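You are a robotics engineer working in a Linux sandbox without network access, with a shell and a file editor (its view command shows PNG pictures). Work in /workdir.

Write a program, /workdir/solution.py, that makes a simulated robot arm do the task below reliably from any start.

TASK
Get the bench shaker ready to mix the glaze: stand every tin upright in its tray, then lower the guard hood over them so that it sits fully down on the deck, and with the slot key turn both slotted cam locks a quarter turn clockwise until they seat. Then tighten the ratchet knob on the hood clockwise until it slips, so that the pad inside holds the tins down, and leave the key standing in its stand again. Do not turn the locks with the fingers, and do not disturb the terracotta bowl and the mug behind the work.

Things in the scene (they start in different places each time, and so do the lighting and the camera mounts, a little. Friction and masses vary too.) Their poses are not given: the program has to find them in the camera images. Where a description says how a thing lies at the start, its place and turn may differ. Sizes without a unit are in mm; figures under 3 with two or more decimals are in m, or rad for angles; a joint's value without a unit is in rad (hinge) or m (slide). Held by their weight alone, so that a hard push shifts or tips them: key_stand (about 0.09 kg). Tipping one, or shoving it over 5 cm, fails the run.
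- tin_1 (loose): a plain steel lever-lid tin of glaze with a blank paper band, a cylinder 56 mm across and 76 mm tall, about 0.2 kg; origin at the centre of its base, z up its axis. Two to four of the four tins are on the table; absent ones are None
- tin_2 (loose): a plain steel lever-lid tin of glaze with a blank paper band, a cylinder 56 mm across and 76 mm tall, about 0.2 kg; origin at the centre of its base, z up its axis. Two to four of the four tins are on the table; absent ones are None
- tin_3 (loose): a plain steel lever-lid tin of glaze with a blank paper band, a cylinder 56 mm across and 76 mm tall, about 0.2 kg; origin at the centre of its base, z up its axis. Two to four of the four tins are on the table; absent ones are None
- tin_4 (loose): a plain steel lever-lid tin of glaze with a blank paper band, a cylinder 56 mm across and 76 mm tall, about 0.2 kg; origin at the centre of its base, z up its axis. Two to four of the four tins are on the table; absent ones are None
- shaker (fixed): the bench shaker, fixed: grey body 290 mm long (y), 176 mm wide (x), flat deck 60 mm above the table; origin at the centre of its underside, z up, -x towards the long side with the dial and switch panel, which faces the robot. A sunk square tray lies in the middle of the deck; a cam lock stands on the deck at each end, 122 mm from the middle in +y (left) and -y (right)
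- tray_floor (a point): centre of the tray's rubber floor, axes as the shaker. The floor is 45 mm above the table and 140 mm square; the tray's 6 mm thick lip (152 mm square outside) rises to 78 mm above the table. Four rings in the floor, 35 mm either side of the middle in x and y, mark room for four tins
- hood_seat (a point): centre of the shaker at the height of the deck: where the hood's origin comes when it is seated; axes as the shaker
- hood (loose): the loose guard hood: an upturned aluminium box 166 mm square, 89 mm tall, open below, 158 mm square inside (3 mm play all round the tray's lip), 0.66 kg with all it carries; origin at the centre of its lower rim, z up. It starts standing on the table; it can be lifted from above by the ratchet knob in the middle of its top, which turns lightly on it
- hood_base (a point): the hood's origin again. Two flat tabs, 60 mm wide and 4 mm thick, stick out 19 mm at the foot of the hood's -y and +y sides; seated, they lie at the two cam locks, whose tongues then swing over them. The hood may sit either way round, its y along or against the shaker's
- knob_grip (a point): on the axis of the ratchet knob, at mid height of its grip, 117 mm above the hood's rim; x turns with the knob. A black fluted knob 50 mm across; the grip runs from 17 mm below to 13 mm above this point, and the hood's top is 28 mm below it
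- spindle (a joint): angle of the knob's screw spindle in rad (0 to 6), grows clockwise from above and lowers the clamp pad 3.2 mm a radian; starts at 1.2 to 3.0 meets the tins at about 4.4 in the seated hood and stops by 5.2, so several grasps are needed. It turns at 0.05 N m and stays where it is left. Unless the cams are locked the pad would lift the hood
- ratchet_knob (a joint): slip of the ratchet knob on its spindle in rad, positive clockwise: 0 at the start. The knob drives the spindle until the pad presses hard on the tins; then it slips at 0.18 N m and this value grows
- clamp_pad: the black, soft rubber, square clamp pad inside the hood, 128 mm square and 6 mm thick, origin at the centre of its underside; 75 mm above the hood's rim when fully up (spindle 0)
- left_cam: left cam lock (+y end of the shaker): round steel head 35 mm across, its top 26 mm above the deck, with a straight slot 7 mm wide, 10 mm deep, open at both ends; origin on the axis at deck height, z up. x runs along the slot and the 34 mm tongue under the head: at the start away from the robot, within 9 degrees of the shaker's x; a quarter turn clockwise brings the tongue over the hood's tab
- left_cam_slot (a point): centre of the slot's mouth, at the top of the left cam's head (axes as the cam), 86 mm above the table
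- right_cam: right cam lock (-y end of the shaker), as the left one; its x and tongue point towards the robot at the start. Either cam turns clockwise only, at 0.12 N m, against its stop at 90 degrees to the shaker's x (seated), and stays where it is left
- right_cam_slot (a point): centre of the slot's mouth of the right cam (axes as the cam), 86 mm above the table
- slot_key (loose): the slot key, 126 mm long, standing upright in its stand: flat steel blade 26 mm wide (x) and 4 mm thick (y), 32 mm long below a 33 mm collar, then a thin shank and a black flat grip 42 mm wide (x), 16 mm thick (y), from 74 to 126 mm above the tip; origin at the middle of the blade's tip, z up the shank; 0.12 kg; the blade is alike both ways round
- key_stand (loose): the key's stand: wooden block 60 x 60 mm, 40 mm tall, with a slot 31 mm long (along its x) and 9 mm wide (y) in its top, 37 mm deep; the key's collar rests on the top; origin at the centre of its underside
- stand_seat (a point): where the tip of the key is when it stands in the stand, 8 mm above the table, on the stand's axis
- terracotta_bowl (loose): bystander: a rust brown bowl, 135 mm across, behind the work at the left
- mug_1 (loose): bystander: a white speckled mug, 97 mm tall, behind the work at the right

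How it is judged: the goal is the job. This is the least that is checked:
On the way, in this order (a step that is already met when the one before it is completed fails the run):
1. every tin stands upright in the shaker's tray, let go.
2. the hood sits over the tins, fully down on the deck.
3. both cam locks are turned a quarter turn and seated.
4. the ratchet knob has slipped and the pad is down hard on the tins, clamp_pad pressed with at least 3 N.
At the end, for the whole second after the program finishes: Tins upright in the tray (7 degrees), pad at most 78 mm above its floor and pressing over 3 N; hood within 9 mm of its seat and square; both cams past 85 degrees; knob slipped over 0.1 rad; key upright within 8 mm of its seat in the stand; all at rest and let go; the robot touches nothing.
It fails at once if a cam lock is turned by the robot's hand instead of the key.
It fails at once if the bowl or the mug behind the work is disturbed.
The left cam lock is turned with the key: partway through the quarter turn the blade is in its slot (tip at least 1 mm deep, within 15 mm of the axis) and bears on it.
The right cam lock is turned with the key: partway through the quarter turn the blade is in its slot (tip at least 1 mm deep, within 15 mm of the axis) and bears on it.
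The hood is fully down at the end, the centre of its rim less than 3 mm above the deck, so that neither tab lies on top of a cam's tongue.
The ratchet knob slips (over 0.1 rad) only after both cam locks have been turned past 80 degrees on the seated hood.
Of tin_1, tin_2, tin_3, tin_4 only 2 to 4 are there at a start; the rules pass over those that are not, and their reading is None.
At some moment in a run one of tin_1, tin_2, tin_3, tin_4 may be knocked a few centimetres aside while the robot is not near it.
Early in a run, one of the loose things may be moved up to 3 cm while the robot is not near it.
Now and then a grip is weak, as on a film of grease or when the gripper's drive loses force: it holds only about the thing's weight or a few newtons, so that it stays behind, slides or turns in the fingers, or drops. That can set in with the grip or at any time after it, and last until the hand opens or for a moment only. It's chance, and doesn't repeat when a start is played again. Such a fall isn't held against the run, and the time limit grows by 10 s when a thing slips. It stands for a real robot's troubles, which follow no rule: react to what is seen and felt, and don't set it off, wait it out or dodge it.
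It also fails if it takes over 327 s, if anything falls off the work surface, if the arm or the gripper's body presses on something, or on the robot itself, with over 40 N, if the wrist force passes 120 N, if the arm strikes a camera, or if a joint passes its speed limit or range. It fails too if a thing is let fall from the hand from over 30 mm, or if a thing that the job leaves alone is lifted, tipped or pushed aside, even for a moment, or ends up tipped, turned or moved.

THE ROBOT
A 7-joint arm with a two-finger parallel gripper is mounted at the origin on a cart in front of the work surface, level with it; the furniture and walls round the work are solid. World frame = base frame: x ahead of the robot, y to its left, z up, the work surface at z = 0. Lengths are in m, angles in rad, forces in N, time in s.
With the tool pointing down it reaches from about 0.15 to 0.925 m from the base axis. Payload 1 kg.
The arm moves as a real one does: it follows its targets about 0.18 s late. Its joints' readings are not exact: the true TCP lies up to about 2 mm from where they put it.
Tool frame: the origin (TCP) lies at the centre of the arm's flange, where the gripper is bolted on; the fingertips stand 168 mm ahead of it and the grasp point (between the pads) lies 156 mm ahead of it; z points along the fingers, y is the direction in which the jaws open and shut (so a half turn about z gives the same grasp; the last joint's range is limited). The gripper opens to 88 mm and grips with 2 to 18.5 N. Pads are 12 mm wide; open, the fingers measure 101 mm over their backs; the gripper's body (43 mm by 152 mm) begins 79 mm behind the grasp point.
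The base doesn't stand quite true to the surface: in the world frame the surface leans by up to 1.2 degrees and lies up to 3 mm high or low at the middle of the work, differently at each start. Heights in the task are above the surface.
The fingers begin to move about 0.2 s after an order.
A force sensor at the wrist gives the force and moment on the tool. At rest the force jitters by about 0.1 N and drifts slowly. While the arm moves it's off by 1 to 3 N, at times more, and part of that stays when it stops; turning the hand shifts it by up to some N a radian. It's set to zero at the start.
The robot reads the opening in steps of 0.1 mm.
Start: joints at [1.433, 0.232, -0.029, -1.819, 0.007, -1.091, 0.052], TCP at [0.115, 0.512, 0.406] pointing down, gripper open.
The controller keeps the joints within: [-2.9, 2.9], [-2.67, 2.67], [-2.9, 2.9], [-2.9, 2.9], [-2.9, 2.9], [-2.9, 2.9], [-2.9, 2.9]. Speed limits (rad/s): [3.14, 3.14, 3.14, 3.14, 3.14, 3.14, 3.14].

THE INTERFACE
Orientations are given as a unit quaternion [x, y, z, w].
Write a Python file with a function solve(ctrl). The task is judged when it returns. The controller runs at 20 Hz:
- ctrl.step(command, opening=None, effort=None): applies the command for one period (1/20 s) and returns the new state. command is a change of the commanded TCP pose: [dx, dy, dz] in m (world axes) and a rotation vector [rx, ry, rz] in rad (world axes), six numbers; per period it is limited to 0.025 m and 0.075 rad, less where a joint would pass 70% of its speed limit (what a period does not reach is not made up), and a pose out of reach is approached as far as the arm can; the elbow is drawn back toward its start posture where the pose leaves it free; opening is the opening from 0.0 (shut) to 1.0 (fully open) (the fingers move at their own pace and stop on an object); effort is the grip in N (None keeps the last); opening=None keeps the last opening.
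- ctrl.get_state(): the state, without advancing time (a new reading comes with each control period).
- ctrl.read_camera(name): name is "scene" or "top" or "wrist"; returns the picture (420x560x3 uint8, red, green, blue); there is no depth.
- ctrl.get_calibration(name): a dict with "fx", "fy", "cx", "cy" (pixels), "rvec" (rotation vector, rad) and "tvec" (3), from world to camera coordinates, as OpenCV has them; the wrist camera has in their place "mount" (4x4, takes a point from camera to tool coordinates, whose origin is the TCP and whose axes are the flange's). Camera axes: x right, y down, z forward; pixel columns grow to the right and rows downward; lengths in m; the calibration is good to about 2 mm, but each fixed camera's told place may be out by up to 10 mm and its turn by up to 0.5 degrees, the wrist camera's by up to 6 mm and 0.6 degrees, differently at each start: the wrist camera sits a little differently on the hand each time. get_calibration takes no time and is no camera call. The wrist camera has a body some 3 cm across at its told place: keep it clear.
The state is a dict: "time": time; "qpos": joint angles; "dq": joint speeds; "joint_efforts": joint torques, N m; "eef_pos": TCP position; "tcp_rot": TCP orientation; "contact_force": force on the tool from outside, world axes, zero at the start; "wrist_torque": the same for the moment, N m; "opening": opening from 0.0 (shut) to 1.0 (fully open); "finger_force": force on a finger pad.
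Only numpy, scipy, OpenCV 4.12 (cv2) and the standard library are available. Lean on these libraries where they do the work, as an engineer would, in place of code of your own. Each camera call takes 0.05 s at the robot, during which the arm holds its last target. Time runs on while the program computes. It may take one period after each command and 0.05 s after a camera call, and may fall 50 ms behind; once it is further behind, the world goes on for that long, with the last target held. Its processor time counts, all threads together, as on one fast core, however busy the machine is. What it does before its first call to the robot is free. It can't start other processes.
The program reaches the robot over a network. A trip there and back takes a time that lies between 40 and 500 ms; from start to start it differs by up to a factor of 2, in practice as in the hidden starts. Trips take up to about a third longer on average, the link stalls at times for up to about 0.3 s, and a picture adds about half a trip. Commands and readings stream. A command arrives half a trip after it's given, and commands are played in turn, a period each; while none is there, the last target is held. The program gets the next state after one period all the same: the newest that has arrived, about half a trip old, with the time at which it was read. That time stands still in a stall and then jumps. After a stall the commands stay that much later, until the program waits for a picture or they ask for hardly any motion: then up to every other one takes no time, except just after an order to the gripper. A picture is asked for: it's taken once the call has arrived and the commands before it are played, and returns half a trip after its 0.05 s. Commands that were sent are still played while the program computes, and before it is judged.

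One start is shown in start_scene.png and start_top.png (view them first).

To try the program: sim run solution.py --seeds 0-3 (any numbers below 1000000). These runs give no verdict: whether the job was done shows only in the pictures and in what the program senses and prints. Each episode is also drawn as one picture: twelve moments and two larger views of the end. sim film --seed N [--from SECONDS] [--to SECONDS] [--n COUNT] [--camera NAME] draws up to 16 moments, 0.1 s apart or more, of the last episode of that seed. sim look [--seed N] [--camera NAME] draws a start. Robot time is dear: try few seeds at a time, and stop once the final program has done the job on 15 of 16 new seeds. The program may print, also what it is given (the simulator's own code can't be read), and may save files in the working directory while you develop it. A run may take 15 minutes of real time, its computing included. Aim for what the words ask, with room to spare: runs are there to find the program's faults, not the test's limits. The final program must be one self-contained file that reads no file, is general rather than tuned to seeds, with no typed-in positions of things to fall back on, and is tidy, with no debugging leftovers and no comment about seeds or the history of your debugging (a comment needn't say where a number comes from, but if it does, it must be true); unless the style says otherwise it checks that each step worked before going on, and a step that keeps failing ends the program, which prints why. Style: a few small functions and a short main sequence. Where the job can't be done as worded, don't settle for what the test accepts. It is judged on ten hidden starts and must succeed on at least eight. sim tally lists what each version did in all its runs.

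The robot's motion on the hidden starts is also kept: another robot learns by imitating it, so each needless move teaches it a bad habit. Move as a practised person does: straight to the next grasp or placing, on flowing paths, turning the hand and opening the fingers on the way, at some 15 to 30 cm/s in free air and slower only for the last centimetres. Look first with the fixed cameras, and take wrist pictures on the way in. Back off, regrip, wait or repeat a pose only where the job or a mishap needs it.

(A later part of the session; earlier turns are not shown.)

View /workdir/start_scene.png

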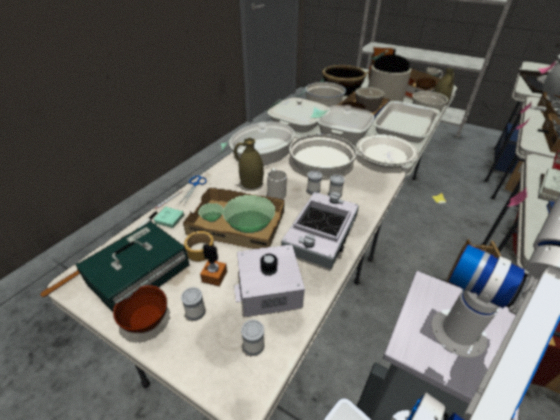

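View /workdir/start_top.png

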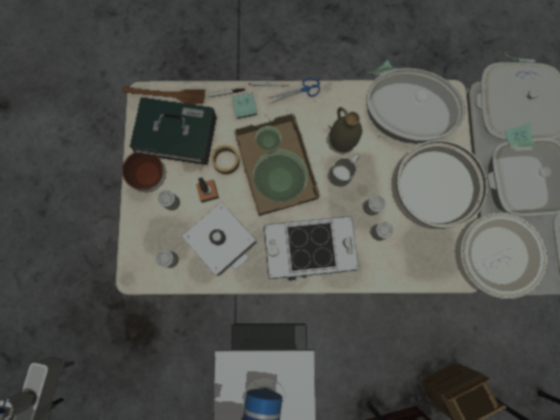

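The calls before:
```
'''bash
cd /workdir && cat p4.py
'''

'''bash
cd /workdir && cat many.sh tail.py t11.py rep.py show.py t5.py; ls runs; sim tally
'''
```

```text


# ---------------------------------------------------------------- moves common to all steps

FINGERTIPS = 0.012  # below the grasp point
HALF_TURNS = (frame(), frame(yaw=np.pi))


def travel(robot, bench, goal, hang=FINGERTIPS, radius=0.06, rise=0.0, stop=None):
    """Up, across and down to a goal, with whatever hangs below the hand clear of everything."""
    height = bench.ceiling(robot.target, goal, radius) + hang + 0.028
    start_up, goal_up = (height - (inv(bench.shaker) @ pose)[2, 3] for pose in (robot.target, goal))
    return robot.move((frame(z=max(start_up, rise)) @ robot.target, 0.22),
                      (frame(z=max(goal_up, 0)) @ goal, FAST), (goal, BRISK), stop=stop)


def descend(robot, goal):
    """Lines up over a goal on the way down and slows for the end; False if something is in the way."""
    aligned = max(0.025, 0.6 * (inv(goal) @ robot.target)[2, 3])
    legs = (raised(goal, aligned), BRISK), (raised(goal, 0.025), BRISK), (goal, SLOW)
    if robot.move(*legs, stop=robot.pushed(7)):
        return True
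    robot.recoil()
    return False


def seize(robot, hand, width, name):
    """Goes down to a grasp and closes on a thing of the given width."""
    opening = robot.order
    if not descend(robot, hand):
        robot.move((raised(robot.hand(), 0.04), BRISK))
        raise Mishap(f"the fingers met something on the way to the {name}")
    if abs(robot.grasp() - width) > 5 * MM:
        robot.release(opening)
        raise Mishap(f"the fingers missed the {name}")


def carry(robot, bench, goal, name, **clearance):
    if not travel(robot, bench, goal, stop=robot.lost(robot.width()), **clearance):
        raise Mishap(f"the {name} slipped from the fingers")


def insert(robot, goal, speed, nudges, name):
    """Lowers a held thing straight into its place; where it catches, tries a little aside."""
    height, lost = (inv(goal) @ robot.target)[2, 3], robot.lost(robot.width())
    pushed = robot.pushed(5)

    def short():
        return (inv(goal) @ robot.hand())[2, 3]

    def halt():
        return lost() or pushed() and short() > 2.5 * MM

    for nudge in [frame(), *nudges]:
        aim = goal @ nudge
        if robot.move((raised(aim, height - 5 * MM), speed), (aim, speed), stop=halt):
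            robot.hold(0.6, lambda: halt() or short() < 1.2 * MM)
        if lost():
            raise Mishap(f"the {name} slipped from the fingers")
        if short() < 2.5 * MM:
            return
        print(f"the {name} caught on the way in")
        robot.recoil()
        robot.move((raised(aim, height), BRISK))
        robot.settle(2 * MM)
    raise Caught(f"the {name} does not go in")


def in_hand(view, thing, grip, cov, name):
    """A held thing's pose in the hand frame, also if it has slid or swung since the grasp."""
    nominal, slides = view.hand @ grip, np.arange(-33, 10, 1.5) * MM
    fit = view.fit(thing, nominal, cov, reaches=(4, 3, 2, 2))
    for variants in ([frame()], turns(24, 2, 1, -grip[2, 3]), turns(24, 2)):
        if fit.support > 0.75:
            break
        start = view.search(thing, nominal, 0.005, 0.00125, variants, slides)[1]
        fit = max(fit, view.fit(thing, start, cov, reaches=(4, 3, 2, 2)), key=lambda f: f.support)
    if fit.support < 0.45:
        raise Mishap(f"the {name} is not seen in the hand")
    return inv(view.hand) @ fit.pose


def look(robot, solids=()):
    """A wrist picture at the end of an approach, as soon as the hand is slow enough for a sharp one."""
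    robot.settle(4 * MM)
    return robot.photo(solids)


def overview(robot, bench, over):
    """Rises with open fingers for a wide picture; returns it and the spot on the table below."""
    robot.order = FULL_OPENING
    below = bench.shaker @ frame(*(inv(bench.shaker) @ over)[:2, 3])
    travel(robot, bench, raised(below, 0.27) @ frame(yaw=yaw_of(inv(below) @ robot.target)), rise=0.06)
    robot.settle()
    return robot.photo(), below


def attempt(step, *args, retry=Mishap, tries=5):
    for _ in range(tries):
        try:
            return step(*args)
        except retry as mishap:
            print(f"{step.__name__}: {mishap}")
    raise Failure(f"{step.__name__} went wrong {tries} times")


# ---------------------------------------------------------------- tins

TIN_WIDTH, TIN_HEIGHT, TIN_GRASP, TIN_OPENING = 0.056, 0.076, 0.058, 0.078
TIN_IN_HAND = frame(z=-TIN_GRASP)
UPRIGHT, LYING = 10 * DEG, 77 * DEG
RESTING_HEIGHTS = (0.0, 0.045, 0.060, 0.089)  # table, tray, deck, top of the hood
# The jaws lie along a diagonal, clear of the neighbours, and the camera sees the earlier tins.
# The two different turns also let the camera's mount be calibrated.
TRAY_SPOTS = [frame(x * MM, y * MM, 0.045, yaw * DEG)
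              for x, y, yaw in ((35, 35, -45), (35, -35, 45), (-35, -35, 45), (-35, 35, -45))]


def open_spots(bench):
    """The rings still to be filled, in order; two tins go in opposite corners, to bear the pad evenly."""
    order = (0, 2, 1, 3) if len(bench.loaded) + len(bench.tins) < 2 else range(4)
    return [index for index in order if index not in bench.loaded]


def tin_grasp(robot, bench, tin, next_yaw):
    """Hand pose on an upright tin, with room for the fingers and the least turning."""
    hands = [raised(tin, TIN_GRASP) @ frame(yaw=-wrist_turn(tin)) @ turn for turn in turns(120, 10)]
    yaws = np.array([yaw_of(hand) for hand in hands])
    turning = abs(wrap(yaws - yaw_of(robot.target))) + 0.8 * abs(wrap(yaws - next_yaw))
    return hands[np.argmin(turning + 150 * (0.022 - bench.room(hands, TIN_OPENING)).clip(0))]


def spot_tin(view, guess, reach):
    """World pose of an upright tin near a guess, or None."""
    score, start = view.search(TIN, guess, reach, 0.0025, blur=2.0)
    fit = view.fit(TIN, start, spread(5, 3, 0.2, 1))
    rival = view.search(MUG, start, 0.03, 0.003, blur=2.0)[0]
    return fit.pose if score > max(0.5, rival + 0.12) and fit.support > 0.6 else None


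def pick_tin(robot, bench, guess, next_yaw):
    """Grasps the upright tin near a guess, and returns the world pose in which it stood."""
    robot.order = min(robot.order, TIN_OPENING)
    travel(robot, bench, raised(tin_grasp(robot, bench, guess, next_yaw), 0.095),
           rise=0.065 * (robot.target[2, 3] < 0.15))
    robot.order = TIN_OPENING
    view = look(robot)
    view.ignore(bench.tin_solids(), 2.0)
    for reach in (0.025, 0.09):
        tin = spot_tin(view, guess, reach)
        if tin is not None:
            hand = tin_grasp(robot, bench, tin, next_yaw)
            seize(robot, hand, TIN_WIDTH, "tin")
            return hand @ TIN_IN_HAND
    raise Missing("no tin stands where one was expected")


def put_down(robot, hand, opening):
    """Lowers the hand to a pose, or until what it holds touches down, and lets go."""
    descend(robot, hand)
    robot.settle(2 * MM)
    robot.release(opening)


def set_aside(robot, bench, tin, grip, opening=TIN_OPENING):
    """Puts the held tin on the table, to be loaded later."""
    hand = tin @ inv(grip)
    carry(robot, bench, frame(z=0.04) @ hand, "tin", hang=0.065, radius=0.05 + 0.15 * lean(hand), rise=0.04)
    put_down(robot, hand, opening)
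    bench.tins.append(inv(bench.shaker) @ tin)
    robot.move((frame(z=0.05) @ raised(robot.target, 0.03), BRISK))


def strays(view, bench):
    """Rings whose tins have fallen, or shifted into another's way; notes where the others stand."""
    found, others = [], list(view.solids)
    for index, tin in bench.loaded.items():
        view.solids = others + [(bench.shaker @ t, TIN_SOLID) for i, t in bench.loaded.items() if i != index]
        if len(view.visible_edges(TIN, bench.shaker @ tin)) < 50:
            continue
        start = view.search(TIN, bench.shaker @ tin, 0.008, 0.002)[1]
        fit = view.fit(TIN, start, spread(3, 1, 0.5, 1))
        bench.loaded[index] = tin = inv(bench.shaker) @ fit.pose
        crowding = any(gap(tin, spot) < 0.062 for i, spot in enumerate(TRAY_SPOTS) if i != index)
        if fit.support < 0.6 or crowding:
            found.append(index)
    view.solids = others + bench.solids()
    return found


def place_tin(robot, bench, index, origin):
    spot = TRAY_SPOTS[index]
    carry(robot, bench, raised(bench.shaker @ spot, TIN_GRASP + 0.10), "tin",
          hang=TIN_GRASP, radius=0.05, rise=0.03)
    robot.settle(3 * MM)
    view = robot.photo()
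    grip = in_hand(view, TIN, TIN_IN_HAND, spread(3, 3, 1, 1), "tin")
    view.solids.append((view.hand @ grip, TIN_SOLID))
    if strays(view, bench):
        set_aside(robot, bench, origin, grip)
        raise Upset("a tin in the tray has been knocked")
    in_camera = inv(robot.mount) @ grip
    if not bench.see_shaker(view):
        raise Failure("the wrist camera does not show the tray")
    put_down(robot, bench.shaker @ spot @ inv(robot.mount @ in_camera), 0.070)
    view = robot.photo(bench.solids())
    standing = view.fit(TIN, bench.shaker @ spot, spread(3, 2, 1, 1))
    if standing.support < 0.55 or gap(standing.pose, bench.shaker @ spot) > 0.007:
        raise Mishap("the tin does not stand on its ring")
    bench.loaded[index] = frame(*(inv(bench.shaker) @ standing.pose)[:2, 3], 0.045)
    view.solids.append((standing.pose, TIN_SOLID))
    bench.see_shaker(view)


def resting(tilt):
    """Pose of a tilted tin that touches the plane z = 0 and has its centre above the origin."""
    return frame(z=0.038 * np.cos(tilt) + 0.028 * np.sin(tilt)) @ pitch(tilt) @ frame(z=-0.038)


def refit_tin(view, bench, guess):
    """(score, pose in the shaker's frame) of a tin that may lean or lie, from a rough world guess."""
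    variants = [a @ b for a in turns(10, 5, 0, 0.038) for b in turns(12, 6, 1, 0.038)]
    start = view.search(TIN, guess, 0.006, 0.002, variants, np.arange(-6, 7, 3) * MM)[1]
    fit = view.fit(TIN, start, spread(8, 8, 6, 1))
    tin = squared(inv(bench.shaker) @ fit.pose)
    if lean(tin) < UPRIGHT:
        return view.score(TIN, fit.pose), frame(*tin[:3, 3])
    if lean(tin) > LYING:
        x, y, z = tin_centre(tin)[:3, 3]
        floor = min(RESTING_HEIGHTS, key=lambda height: abs(height + 0.028 - z))
        flat = bench.shaker @ frame(x, y, floor, yaw_of(tin)) @ resting(np.pi / 2)
        fit = view.fit(TIN, flat, np.diag([0.5 * MM, 5 * MM, 5 * MM, 5 * DEG, 0.3 * DEG, DEG]) ** 2)
    return view.score(TIN, fit.pose), squared(inv(bench.shaker) @ fit.pose)


def hunt_tin(view, bench, below, reach):
    """Pose in the shaker's frame of a tin that is on no list, however it rests, or None."""
    known, view.solids = view.solids[:1] + bench.tin_solids(), []
    view.ignore(known, 2.5)
    guesses = [view.search(TIN, raised(below, floor), reach, 0.005, ways, blur=2.5)
               for tilt in (0, 25, 40, 55, 68, 90)
               for ways in [[turn @ resting(tilt * DEG) for turn in turns(180 * (tilt > 0), 15)]]
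               for floor in (RESTING_HEIGHTS[1:2] if 0 < tilt < 90 else RESTING_HEIGHTS)]
    view.solids = known
    fits = [refit_tin(view, bench, guess) for _, guess in guesses]
    score, tin = max((fit for fit in fits if bench.can_rest(bench.shaker @ fit[1])),
                     key=lambda fit: fit[0], default=(0, None))
    return tin if score > 0.45 else None


def recover_tin(robot, bench, expected):
    """Looks round for a tin that has gone astray, and puts it back on the list."""
    view, below = overview(robot, bench, robot.hand())
    tin = hunt_tin(view, bench, below, 0.15)
    if tin is not None:
        bench.tins.append(tin)
    elif expected:
        raise Failure("a tin was lost and cannot be made out")


def recheck_tray(robot, bench):
    """Looks the tray over, and puts the tins that need setting right back on the list."""
    view, below = overview(robot, bench, bench.shaker)
    homes = [TRAY_SPOTS[index] for index in strays(view, bench) if bench.loaded.pop(index) is not None]
    for home in homes:
        tin = hunt_tin(view, bench, below, 0.13)
        if tin is None:
            raise Failure("a tin has left its ring and cannot be made out")
        flipped = squared(raised(tin, TIN_HEIGHT) @ pitch(np.pi))
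        lying = lean(tin) > LYING  # then its base is the end nearer to where it stood
        bench.tins.append(flipped if lying and gap(flipped, home) < gap(tin, home) else tin)
    return bool(homes)


def side_grips(tin):
    """Poses in the hand of a fallen tin, held across its body, slanted so that it can be stood up."""
    slants = {min(lean(tin), slant * DEG) for slant in (30, 45)}
    return [inv(frame(z=along) @ pitch(-slant) @ frame(z=back) @ half)
            for along in (0.040, 0.050, 0.060) for slant in slants for back in (0, 0.006) for half in HALF_TURNS]


def end_grips():
    """Poses in the hand of a lying tin, held by its lid and base."""
    return [inv(frame(z=0.038) @ pitch(-np.pi / 2) @ frame(z=back, yaw=yaw))
            for back in (0.010, 0.021) for yaw in (np.pi / 2, -np.pi / 2)]


def usable_room(bench, hands, opening, clutter):
    """Room for slanted hand poses; none where the wrist would near a limit or straighten out."""
    inward = np.array([-(hand[:2, 2] @ hand[:2, 3]) / norm(hand[:2, 3]) for hand in hands])
    turned = np.array([abs(wrist_turn(hand)) for hand in hands])
    return np.where((inward < 0.45) & (turned < 2.1), bench.room(hands, opening, clutter), -1)


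def best_grip(bench, tin, grips, opening):
    """(room, grip) of the roomiest among grips on a tin in the shaker's frame."""
    room = usable_room(bench, [bench.shaker @ tin @ inv(grip) for grip in grips], opening, False)
    merit = np.minimum(room, 0.008) - 1e-5 * np.arange(len(grips))
    return room[merit.argmax()], grips[merit.argmax()]


def best_rest(bench, grip, lying, opening):
    """Where to put a regained tin: upright, or else lying so that a side grip can stand it up."""
    rest = resting(np.pi / 2 * lying)
    tins = [place @ turn @ rest for place in bench.free_places() for turn in turns(165, 15)]
    room = usable_room(bench, [tin @ inv(grip) for tin in tins], opening, True)
    if lying:
        room = np.minimum(room, [usable_room(bench, [tin @ inv(g) for g in side_grips(tin)], 0.07, True).max()
                                 for tin in tins])
    turning = np.array([abs(wrist_turn(tin @ inv(grip))) for tin in tins])
    return tins[np.argmax(np.minimum(room, 0.02) - 0.002 * turning)]


def unload_neighbour(robot, bench, tin):
    """Makes room for the fingers at a fallen tin, by taking the nearest one out of the tray."""
    if not bench.loaded or gap(tin, frame()) > 0.15:
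        raise Failure("there is no room to grasp a fallen tin")
    index = min(bench.loaded, key=lambda i: gap(bench.loaded[i], tin_centre(tin)))
    bench.tins.append(tin)
    pick_tin(robot, bench, bench.shaker @ bench.loaded.pop(index), yaw_of(robot.target))
    set_aside(robot, bench, best_rest(bench, TIN_IN_HAND, False, TIN_OPENING), TIN_IN_HAND)


def right_tin(robot, bench, tin):
    """Stands a fallen tin on the table; one that lies too tight for that is first laid out there."""
    width, opening = TIN_WIDTH, 0.068
    room, grip = best_grip(bench, tin, side_grips(tin), opening)
    if room < 2.5 * MM and lean(tin) > 65 * DEG:
        width, opening = TIN_HEIGHT, FULL_OPENING
        room, grip = best_grip(bench, tin, end_grips(), opening)
    if room < 1.5 * MM:
        return unload_neighbour(robot, bench, tin)
    robot.order = opening
    travel(robot, bench, raised(bench.shaker @ tin @ inv(grip), 0.08), hang=0.03, radius=0.15)
    robot.settle()
    score, tin = refit_tin(robot.photo(bench.solids()), bench, bench.shaker @ tin)
    if score < 0.4 or lean(tin) < UPRIGHT:
        raise Mishap("the fallen tin has moved")
    seize(robot, bench.shaker @ tin @ inv(grip), width, "fallen tin")
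    set_aside(robot, bench, best_rest(bench, grip, width == TIN_HEIGHT, opening), grip, max(opening, TIN_OPENING))


def handle_tin(robot, bench):
    """Moves the next tin on: any astray on the shaker first, then the nearest."""
    if not bench.tins:
        return
    remoteness = [gap(bench.shaker @ tin, robot.target) + (gap(tin, frame()) > 0.12) for tin in bench.tins]
    tin = bench.tins.pop(np.argmin(remoteness))
    try:
        if lean(tin) > UPRIGHT:
            right_tin(robot, bench, tin)
        else:
            index = open_spots(bench)[0]
            origin = pick_tin(robot, bench, bench.shaker @ tin, yaw_of(bench.shaker @ TRAY_SPOTS[index]))
            place_tin(robot, bench, index, origin)
    except Upset:
        recheck_tray(robot, bench)
        raise
    except Mishap as mishap:
        recover_tin(robot, bench, expected=not isinstance(mishap, Missing))
        raise


def load_tins(robot, bench):
    for _ in range(16):
        if not bench.tins or len(bench.loaded) == len(TRAY_SPOTS):
            return
        attempt(handle_tin, robot, bench)
    raise Failure("the tins do not stay in the tray")


# ---------------------------------------------------------------- hood

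KNOB_WIDTH, KNOB_GRASP, KNOB_OPENING = 0.048, 0.114, 0.072
HOOD_GRIP = frame(z=-KNOB_GRASP, yaw=-np.pi / 2)  # the camera looks down past a tab
HOOD_NUDGES = [frame(x * MM, y * MM) for x, y in ((2, 0), (-2, 0), (0, 2.5), (0, -2.5))]


def plan_hood(robot, bench):
    """The hood and its seat, each taken the way round that needs the least turning."""
    def turning(pair):
        hands = [robot.target] + [bench.shaker @ pose @ inv(HOOD_GRIP) for pose in pair]
        yaws = [to_coords(hand)[5] for hand in hands] + [0]
        return abs(np.diff(yaws)) @ [1, 1, 0.3] + 9 * (abs(wrist_turn(hands[1])) > 2.4)

    return min(((bench.hood @ a, frame(z=0.060) @ b) for a in HALF_TURNS for b in HALF_TURNS), key=turning)


def pick_hood(robot, bench, guess):
    robot.order = KNOB_OPENING
    travel(robot, bench, raised(guess @ inv(HOOD_GRIP), 0.07), rise=0.065)
    view = look(robot)
    score, knob = view.search(KNOB, guess, 0.06, 0.002)
    start = view.search(HOOD, knob, 0.004, 0.002, turns(20, 1.5))[1]
    fit = view.fit(HOOD, start, spread(3, 2, 0.5, 3))
    if score < 0.5 or fit.support < 0.4:
        raise Missing("the hood is not where it was")
    bench.hood = inv(bench.shaker) @ fit.pose
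    seize(robot, fit.pose @ inv(HOOD_GRIP), KNOB_WIDTH, "knob")


def lower_hood(robot, bench, seat):
    robot.settle()
    view = robot.photo()
    grip = in_hand(view, HOOD, HOOD_GRIP, spread(3, 3, 1, 3), "hood")
    view.solids.append((view.hand @ grip, HOOD_SOLID))
    in_camera = inv(robot.mount) @ grip
    bench.see_shaker(view)
    insert(robot, raised(bench.shaker @ seat, -MM) @ inv(robot.mount @ in_camera), CREEP, HOOD_NUDGES, "hood")


def check_hood(robot, bench, seat):
    fit = robot.photo().fit(HOOD, bench.shaker @ seat, spread(2, 3, 1, 2), reaches=(8, 4, 2, 2))
    bench.hood = inv(bench.shaker) @ fit.pose
    offset = inv(seat) @ bench.hood
    if fit.support < 0.4 or abs(offset[2, 3]) > 3 * MM or lean(offset) > 2 * DEG:
        raise Mishap("the hood is not fully down")


def recover_hood(robot, bench):
    """Finds the hood anew, however it has come to rest: first its knob, then its turn and tilt."""
    view, below = overview(robot, bench, robot.hand())
    guess = view.search(KNOB, below, 0.16, 0.003, lifts=np.arange(0, 0.13, 0.015), blur=1.5)[1]
    tilts = [a @ b for a in turns(30, 10, 0, 0.13) for b in turns(30, 10, 1, 0.13)]
    variants = [tilt @ turn for tilt in tilts for turn in turns(90, 7.5)]
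    start = view.search(HOOD_FAR, guess, 0.0, 1.0, variants, np.arange(-0.03, 0.031, 0.01), blur=3.0)[1]
    fit = view.fit(HOOD, start, spread(10, 15, 8, 8), reaches=(10, 8, 5, 3, 2, 2))
    if fit.support < 0.6:
        raise Failure("the hood was lost and cannot be made out")
    bench.hood = inv(bench.shaker) @ fit.pose


def tray_looks_upset(robot, bench):
    """A last look at the tins with the top camera, while the hand is at the hood."""
    if bench.shaker_from_top is None or gap(robot.target, bench.shaker) < 0.2:
        return False
    view = robot.fixed_view("top")
    shaker = frame(*bench.shaker_from_top[:3, 3], yaw_of(bench.shaker))
    lid = shape([circle(28, 76, LIGHT_INSIDE)])
    return any(view.search(lid, shaker @ tin, 0.008, 0.002, blur=1.0)[0] < 0.4 for tin in bench.loaded.values())


def seat_hood(robot, bench):
    hood, seat = plan_hood(robot, bench)
    try:
        pick_hood(robot, bench, bench.shaker @ hood)
        if tray_looks_upset(robot, bench):
            raise Upset("a tin in the tray seems to have been knocked")
        bench.hood = None
        carry(robot, bench, raised(bench.shaker @ seat, 0.042) @ inv(HOOD_GRIP), "hood",
              hang=KNOB_GRASP, radius=0.13)
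        attempt(lower_hood, robot, bench, seat, retry=Caught, tries=2)
        robot.release(KNOB_OPENING)
        check_hood(robot, bench, seat)
    except Upset:
        robot.release(KNOB_OPENING)
        if not recheck_tray(robot, bench):
            bench.shaker_from_top = None
        raise
    except Mishap:
        recover_hood(robot, bench)
        raise


def load_and_cover(robot, bench):
    load_tins(robot, bench)
    seat_hood(robot, bench)


# ---------------------------------------------------------------- key and cams

KEY_WIDTH, KEY_GRASP, KEY_OPENING = 0.016, 0.103, 0.040
KEY_IN_HAND = frame(z=-KEY_GRASP)
KEY_DOUBT = spread(1.5, 2, 0.7, 0.2)
SLOT_DEPTH = 0.0185  # the key's tip above the deck, 7.5 mm into a slot
SLOT_NUDGES = [frame(y=1.4 * MM), frame(y=-1.4 * MM), frame(yaw=5 * DEG), frame(yaw=-5 * DEG)]
STAND_NUDGES = [frame(x * MM, y * MM) for x, y in ((3, 0), (-3, 0), (0, 3), (0, -3))]
SLOT_PLAY = 8.3 * DEG  # the hand leads a cam by this much


def facing(pose):
    """Of the two ways round, the one nearer the middle of the wrist's range."""
    return min((pose @ half for half in HALF_TURNS), key=lambda p: abs(wrist_turn(p)))


def spot_key(view, bench, guess):
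    """World pose of the key, standing in its stand or left behind in a cam's slot."""
    if gap(bench.key, bench.stand) < 0.02:
        start = view.search(STAND_WITH_KEY, raised(guess, -KEY_SEAT), 0.05, 0.003, turns(21, 7), blur=2.0)[1]
        fit = view.fit(STAND_WITH_KEY, start, spread(5, 2, 0.3, 5))
        bench.stand, key = inv(bench.shaker) @ fit.pose, raised(fit.pose, KEY_SEAT)
    else:
        variants = [turn @ tilt for turn in turns(8, 8) for tilt in turns(24, 2, 0)]
        fit = view.fit(KEY, view.search(KEY, guess, 0.006, 0.002, variants)[1], spread(2, 1, 2, 4))
        key = fit.pose
    if fit.support < 0.6:
        raise Failure("the key does not stand where it was left")
    return key


def take_key(robot, bench):
    guess = facing(bench.shaker @ bench.key)
    robot.order = max(robot.order, KEY_OPENING)
    travel(robot, bench, raised(guess, 0.172), rise=0.06)
    robot.order = KEY_OPENING
    key = spot_key(look(robot, bench.solids()), bench, guess)
    bench.key = bench.key_left = inv(bench.shaker) @ key
    seize(robot, raised(key, KEY_GRASP), KEY_WIDTH, "key")
    bench.key = None


def bring_key(robot, bench, tip):
    """Carries the key's tip to a pose, fetching the key first if need be; returns a view there."""
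    if bench.key is not None:
        take_key(robot, bench)
    try:
        carry(robot, bench, tip @ inv(KEY_IN_HAND), "key", hang=KEY_GRASP, radius=0.02, rise=0.045)
    except Mishap:
        bench.key = bench.key_left
        raise
    robot.settle()
    return robot.photo(bench.solids())


def key_grip(view):
    """The key's pose in the hand; across the jaws the pads fix it better than a picture can."""
    twist = to_twist(in_hand(view, KEY, KEY_IN_HAND, KEY_DOUBT, "key"))
    return from_twist(twist * [1, 0, 1, 0, 1, 0])


def key_twist(robot):
    """How far the key has turned in the fingers, from how far its grip pries the 12 mm pads apart."""
    return np.arcsin(np.clip(robot.width() / np.hypot(KEY_WIDTH, 0.012), 0, 1)) - np.arctan2(KEY_WIDTH, 0.012)


def regrip_key(robot, cam):
    """Takes a fresh, square grip on the key where it stands in a slot."""
    robot.recoil()
    robot.settle(2 * MM)
    square = cam @ frame(yaw=key_twist(robot)) @ inv(cam) @ robot.hand()
    robot.order = KEY_WIDTH + 0.012
    robot.move((raised(square, -2 * MM), SLOW))
    robot.settle()
    robot.grasp()
    robot.move((square, SLOW))


def turn_key(robot, cam):
    """Turns the inserted key until the cam is felt to reach its stop."""
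    start, rest, torques = robot.target, robot.torque(), []
    sweep = wrap(yaw_of(inv(cam) @ start) + np.pi / 4, np.pi) + np.pi / 4 + SLOT_PLAY

    def turned(angle):
        return cam @ frame(yaw=-angle) @ inv(cam) @ start

    def progress():
        return wrap(yaw_of(start) - yaw_of(robot.hand()))

    def twisted():
        return abs(robot.width() - KEY_WIDTH) > 0.7 * MM

    def at_stop():
        return progress() > sweep - 3 * DEG and torques[-1] > max(np.median(torques[-12:]) + 0.04, 0.1)

    def halt():
        torques.append(robot.torque() - rest)
        return twisted() or at_stop() or torques[-1] > 0.35

    ends = np.maximum([0, sweep - 4 * DEG, sweep + 0.5 * DEG, sweep + 6 * DEG], 0)
    angles = smooth_path(np.c_[ends], np.diff(ends) / [1.2, 0.5, 0.07] + 1e-3)[:, 0]
    robot.follow(map(turned, angles), halt)
    seated, reached = at_stop(), progress()
    if twisted():
        regrip_key(robot, cam)
        raise Caught("the key turned in the fingers")
    robot.move((turned(reached - 6 * DEG), SLOW))
    if max(torques) < 0.07:
        raise Mishap("the blade is not in the slot")
    if not seated:
        raise Failure("a cam's stop was not felt where it should be")


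def lock_cam(robot, bench, side):
    cam = bench.shaker @ CAMS[side]
    slot = facing(cam @ frame(yaw=bench.cam_angle(side)))
    grip = key_grip(bring_key(robot, bench, raised(slot, 0.040)))
    insert(robot, raised(slot, SLOT_DEPTH) @ inv(grip), CREEP, SLOT_NUDGES, "key")
    attempt(turn_key, robot, cam, retry=Caught)
    bench.key_left = CAMS[side] @ frame(z=0.016, yaw=-np.pi / 2)


def return_key(robot, bench):
    stand = facing(bench.shaker @ bench.stand)
    view = bring_key(robot, bench, raised(stand, 0.055))
    grip = key_grip(view)
    view.solids.append((view.hand @ grip, KEY_SOLID))
    stand = view.fit(STAND, stand, spread(3, 1, 0.2, 3), reaches=(10, 5, 3, 2)).pose
    insert(robot, raised(stand, KEY_SEAT - 0.5 * MM) @ inv(grip), SLOW, STAND_NUDGES, "key")
    robot.release(KNOB_OPENING)
    fit = robot.photo(bench.solids()).fit(KEY, raised(stand, KEY_SEAT), KEY_DOUBT, reaches=(10, 5, 3, 2))
    bench.key = inv(bench.shaker) @ fit.pose
    if fit.support < 0.5 or norm((inv(stand) @ fit.pose)[:3, 3] - [0, 0, KEY_SEAT]) > 5 * MM:
        raise Mishap("the key does not stand in its stand")


# ---------------------------------------------------------------- knob

KNOB_SWEEP = 4.85  # rad, as much as the wrist's range allows in one grasp


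def knob_mark(view):
    """Direction of the white mark on the held knob, in the hand frame."""
    angles = np.arange(-180, 180, 2) * DEG
    radii = np.linspace(0.016, 0.020, 5)[:, None]
    ring = np.dstack([radii * np.cos(angles), radii * np.sin(angles), 0 * radii * angles + 0.130 - KNOB_GRASP])
    return angles[np.median(sample(view.grey, view.project(apply(view.hand, ring))), 0).argmax()]


def tighten_knob(robot, bench):
    hood = bench.shaker @ bench.hood
    wound = frame(yaw=KNOB_SWEEP / 2 - wrist_turn(hood))
    robot.order = KNOB_OPENING
    travel(robot, bench, raised(hood, KNOB_GRASP + 0.05) @ wound, rise=0.05)
    robot.settle(3 * MM)
    knob = raised(robot.photo().fit(HOOD, hood, spread(1, 0.5, 0.1, 2)).pose, KNOB_GRASP) @ wound
    seize(robot, knob, KNOB_WIDTH, "knob")
    rest, mark = robot.torque(), knob_mark(robot.photo())
    torques = []

    def slipping():
        """The torque has stepped up from that of the free spindle, and stays level."""
        torques.append(robot.torque() - rest)
        if len(torques) < 16:
            return False
        earlier, latest = np.median(torques[-8:-4]), np.median(torques[-4:])
        free = np.percentile(torques[-32:-8], 20)
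        return abs(latest - earlier) < 0.02 and min(earlier, latest) > min(max(free, 0.03) + 0.08, 0.14)

    angles = smooth_path([[0], [KNOB_SWEEP]], [KNOB_SWEEP / TURN_RATE])[:, 0]
    ran_out = robot.follow((knob @ frame(yaw=-angle) for angle in angles), slipping)
    robot.hold(0.25)
    slid = abs(wrap(knob_mark(robot.photo()) - mark)) > 12 * DEG
    robot.release(KNOB_OPENING)
    if ran_out or slid:
        raise Mishap("the fingers slid on the knob" if slid else "the knob does not slip yet")


def solve(ctrl):
    robot = Robot(ctrl)
    try:
        bench = Bench(robot)
        attempt(load_and_cover, robot, bench)
        for side in CAMS:
            attempt(lock_cam, robot, bench, side)
        attempt(return_key, robot, bench)
        attempt(tighten_knob, robot, bench)
        robot.move((raised(robot.target, 0.06), BRISK))
        robot.settle()
    except Failure as reason:
        print("Stopped:", reason)
```

```text
#!/bin/bash
cd /workdir; cat p0.py p1.py p2.py p3.py p4.py > solution.py
for s in $1; do ./go.sh $s $2 > runs/log$s.txt 2>&1 & while [ $(jobs -r | wc -l) -ge 3 ]; do sleep 1; done; done; wait
for s in $1; do grep -v -e '^1 run' -e 'printed:' runs/log$s.txt | sed 's/peaks (.*limit):/peaks/'; done


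# ---- development harness
import pickle as _p, traceback as _tb, os as _os, time as _time
np.set_printoptions(precision=2,suppress=True,linewidth=170)
_solve=solve; _L=dict(steps=[],pics=[],fits=[])
_fit=View.fit
def _f(self,thing,prior,cov,start=None,**k):
    r=_fit(self,thing,prior,cov,start,**k)
    name=[n for n,v in globals().items() if v is thing]
    _L['fits'].append(dict(pic=self.idx,name=name[0] if name else '?',prior=prior,start=start,cov=cov,pose=r.pose,support=r.support,cam=self.pose.copy(),hand=getattr(self,'hand',None),solids=[(p,tuple(s)) for p,s in self.solids],k=k))
    return r
View.fit=_f
_init=View.__init__
def _i(self,*a,**k): _init(self,*a,**k); self.idx=len(_L['pics'])-1; _L['pics'][-1]['cam']=self.pose.copy()
View.__init__=_i
class _C:
    def __init__(s,c): s.c=c
    def __getattr__(s,n): return getattr(s.c,n)
    def step(s,cmd,o=None,e=None):
        if _HOOK: cmd,o,e=_HOOK(s,cmd,o,e)
        r=s.c.step(cmd,o,e); _L['steps'].append((np.array(cmd),o,r)); return r
    def read_camera(s,n):
        a=s.c.get_state(); im=s.c.read_camera(n); _L['pics'].append(dict(name=n,im=im,a=a,b=s.c.get_state(),cal=s.c.get_calibration(n),n=len(_L['steps']))); return im
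_HOOK=None
_print=print
def solve(ctrl):
    global print
    def print(*a): _print(f"[{ctrl.get_state()['time']:5.1f}|{len(_L['pics'])-1}]",*[round(float(x),4) if isinstance(x,(float,np.floating)) else x for x in a])
    try: _solve(_C(ctrl))
    except Exception: _print(_tb.format_exc())
    _L['end']={n:ctrl.read_camera(n) for n in('top','scene','wrist')}
    _p.dump(_L,open(f'runs/tmp_{_TAG}.pkl','wb'))
    st=[r for c,o,r in _L['steps']]; ev=[]
    for (c,o,r),p in zip(_L['steps'][3:],st):
        if o==0 and abs(r['opening']-p['opening'])<.003 and r['opening']>.05 and 0<r['finger_force']<15: ev.append((round(r['time'],1),round(r['finger_force'],1)))
    _print('weak:',ev[:3],len(ev),'cams',_L.get('cams'))
_ca=Bench.cam_angle
def _c(self,side):
    r=_ca(self,side); v=self.cam_votes[side]; _L.setdefault('cams',{})[side]=(round(float(r/DEG),1),round(float(v.max()),1),round(float(np.median(v)),1)); _L['votes']=self.cam_votes; _L['shaker']=self.shaker; return r
Bench.cam_angle=_c
_tk=turn_key
def turn_key(robot,cam):
    n=len(_L['steps']); y0=yaw_of(inv(cam)@robot.hand())
    try: return _tk(robot,cam)
    finally:
        st=[r for c,o,r in _L['steps'][n:]]; t=np.array([r['wrist_torque'][2] for r in st]); t-=t[0]
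        ys=np.array([wrap(yaw_of(inv(cam))+yaw_of(np.block([[Rotation.from_quat(r['tcp_rot']).as_matrix()@np.diag([1,-1,-1]),np.zeros((3,1))],[np.zeros((1,4))]]))+np.pi/4,np.pi)-np.pi/4 for r in st])/DEG
        k=np.argmax(t>.06); F=np.array([r['contact_force'] for r in st])
        print('turn: start',round(ys[0],1),'bite',round(ys[k-1],1),round(ys[k],1),'end',round(ys.min(),1),'tq run/max',round(np.median(t),2),round(t.max(),2),'dFz',round(np.ptp(F[:,2]),1))
def _wrapf(n):
    f=globals()[n]
    def g(*a,**k):
        r=f(*a,**k)
        def d(x): return (tin_centre(x)[:3,3]*1000).round().tolist()+[round(lean(x)/DEG),round(yaw_of(x)/DEG)] if isinstance(x,np.ndarray) and x.shape==(4,4) else [d(y) for y in x] if isinstance(x,tuple) else x
        print(n,d(r)); return r
    g.__name__=n; globals()[n]=g
for _n in('hunt_tin','best_grip','best_rest'): _wrapf(_n)
exec(open('t5.py').read().split("for s in range")[0])
def hand(s):
    t=frame(*s['eef_pos']); t[:3,:3]=Rotation.from_quat(s['tcp_rot']).as_matrix(); return t@TOOL_TO_HAND
_r=refit_tin
def refit_tin(v,b,g):
    r=_r(v,b,g); 
    if r[0]>.3: print('   ',round(float(r[0]),2),b.can_rest(b.shaker@r[1]),tin_centre(r[1])[:3,3]*1000,round(lean(r[1])/DEG),round(yaw_of(r[1])/DEG))
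    return r
import shutil,os
for s,i in((6,12),(32,14)):
    if not os.path.exists(f'runs/rk{s}.pkl'): shutil.copy(f'runs/r{s}.pkl',f'runs/rk{s}.pkl')
    d=pickle.load(open(f'data/g{s}.pkl','rb')); b=Bench.__new__(Bench); b.survey(fixed(d,'top'),fixed(d,'scene'))
    L=load(f'k{s}'); p=L['pics'][i]; S=[f for f in L['fits'] if f['name']=='SHAKER'][-1]['pose']
    v=View(p['im'],p['cal'],p['cam'],[(hand(p['b']),gripper_solid(.088))]); b.shaker=S; b.tins=[]; b.loaded={}
    for k in range(4):
        t=time.time(); tin=hunt_tin(v,b,S,.13)
        if tin is None: print(None); break
        print(tin_centre(tin)[:3,3]*1000,lean(tin)/DEG,yaw_of(tin)/DEG,time.time()-t); b.tins.append(tin)
for s in (32,2,20,15,24):
    L=load(s); print(s,np.array([view(L,f).score(TIN,f['pose']) for f in L['fits'] if f['name']=='TIN']))
exec(open('show.py').read().split("if __name__")[0])
for s in sys.argv[1:]:
    L=load(s); print('== seed',s)
    for f in L['fits']:
        if f['hand'] is None: continue
        d=to_twist(inv(f['prior'])@f['pose'])/MM; h=to_twist(inv(f['hand'])@f['pose'])/MM
        print(f"{L['pics'][f['pic']]['b']['time']:5.1f} {f['pic']:2d} {f['name']:14s} {f['support']:.2f}",np.round(d,1),'inhand',np.round(h[:5],1) if f['name'] in('TIN','KEY') else np.round(h[:3],1))
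import sys,pickle
exec(open('solution.py').read())
from util import save
np.set_printoptions(precision=2,suppress=True,linewidth=170)
def load(s): return pickle.load(open(f'runs/r{s}.pkl','rb'))
def view(L,f):
    p=L['pics'][f['pic']]; v=View(p['im'],p['cal'],f['cam'],[(a,Shape(*b)) for a,b in f['solids']]); v.hand=f['hand']; return v
def draw(L,i,k=1.5):
    im=cv2.resize(L['pics'][i]['im'],None,fx=k,fy=k,interpolation=cv2.INTER_CUBIC); y=20
    for f in L['fits']:
        if f['pic']==i and f['name'] in globals():
            v=view(L,f); e=v.visible_edges(globals()[f['name']],f['pose'])
            cv2.putText(im,f"{i} {f['name']} {f['support']:.2f}",(5,y),0,.6,(255,0,255),2); y+=20
            if len(e)==0: continue
            o,fo,_=v.snap(e,f['pose'],2)
            for u,g in zip(v.project(apply(f['pose'],e[:,:3])),fo&(abs(o)<1)): cv2.circle(im,tuple(np.round((u+.5)*k-.5).astype(int).tolist()),1,(0,255,0) if g else (255,0,0),-1)
    return im
def sheet(ims,c,name):
    ims=list(ims)+[ims[0]*0]*(-len(ims)%c); save(name,np.vstack([np.hstack(ims[i:i+c]) for i in range(0,len(ims),c)]))
if __name__=='__main__' and len(sys.argv)>2:
    L=load(sys.argv[1]); ids=list(map(int,sys.argv[2].split(','))); k=1.5 if len(ids)<=4 else 1
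    sheet([draw(L,i,k) for i in ids],2 if k>1 else 3,sys.argv[3] if len(sys.argv)>3 else 'a.png')
exec(open('show.py').read().split("if __name__")[0])
import time
N=[2,4,3,3,2,2,3,3,3,3,2,4,4,2,4,2,4,2,4,4,3,4,4,2,4,2,4,2,4,4,2,3,3,4,3,4,4,4,3,3]
def fixed(d,n):
    c=d[n+'_cal']; return View(d[n],c,inv(from_twist(np.r_[c['tvec'],c['rvec']])))
ims=[]
from util import ortho
for s in range(40):
    d=pickle.load(open(f'data/g{s}.pkl','rb')); b=Bench.__new__(Bench); top,sc=fixed(d,'top'),fixed(d,'scene'); t=time.time(); b.survey(top,sc); t=time.time()-t
    T=[b.shaker@x for x in b.tins]
    print(s,N[s],len(T),'OK' if N[s]==len(T) else 'BAD',(b.shaker@b.mug)[:2,3],round(t,2))
log1.txt
log11.txt
log15.txt
log2.txt
log20.txt
log24.txt
log32.txt
log6.txt
r0.pkl
r1.pkl
r11.pkl
r15.pkl
r2.pkl
r20.pkl
r24.pkl
r32.pkl
r6.pkl
rk32.pkl
rk6.pkl
versions 1-3: 43 runs
version 4, dev_0.py: 1 runs, on seeds 0; peak wrist force 10 N, highest fall 0 mm, largest shift of a thing to be left alone 0 mm
version 5, dev_24.py: 1 runs, on seeds 24; peak wrist force 36 N, highest fall 2 mm, largest shift of a thing to be left alone 43 mm
version 6, dev_1.py: 1 runs, on seeds 1; peak wrist force 11 N, highest fall 2 mm, largest shift of a thing to be left alone 0 mm
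version 7, dev_11.py: 1 runs, on seeds 11; peak wrist force 10 N, highest fall 3 mm, largest shift of a thing to be left alone 0 mm
version 8, dev_6.py: 1 runs, on seeds 6; peak wrist force 78 N, highest fall 13 mm, largest shift of a thing to be left alone 0 mm
version 9, dev_2.py: 1 runs, on seeds 2; peak wrist force 8 N, highest fall 0 mm, largest shift of a thing to be left alone 0 mm
version 10, dev_24.py: 1 runs, on seeds 24; peak wrist force 12 N, highest fall 0 mm, largest shift of a thing to be left alone 0 mm
version 11, dev_32.py: 1 runs, on seeds 32; peak wrist force 5 N, highest fall 0 mm, largest shift of a thing to be left alone 0 mm
version 12, dev_15.py: 1 runs, on seeds 15; peak wrist force 8 N, highest fall 0 mm, largest shift of a thing to be left alone 0 mm
version 13, dev_20.py: 1 runs, on seeds 20; peak wrist force 8 N, highest fall 0 mm, largest shift of a thing to be left alone 0 mm
version 14, dev_6.py: 1 runs, on seeds 6; peak wrist force 121 N, highest fall 0 mm, largest shift of a thing to be left alone 0 mm
version 15, dev_32.py: 1 runs, on seeds 32; peak wrist force 10 N, highest fall 0 mm, largest shift of a thing to be left alone 0 mm
The program as it stands hasn't run.
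```

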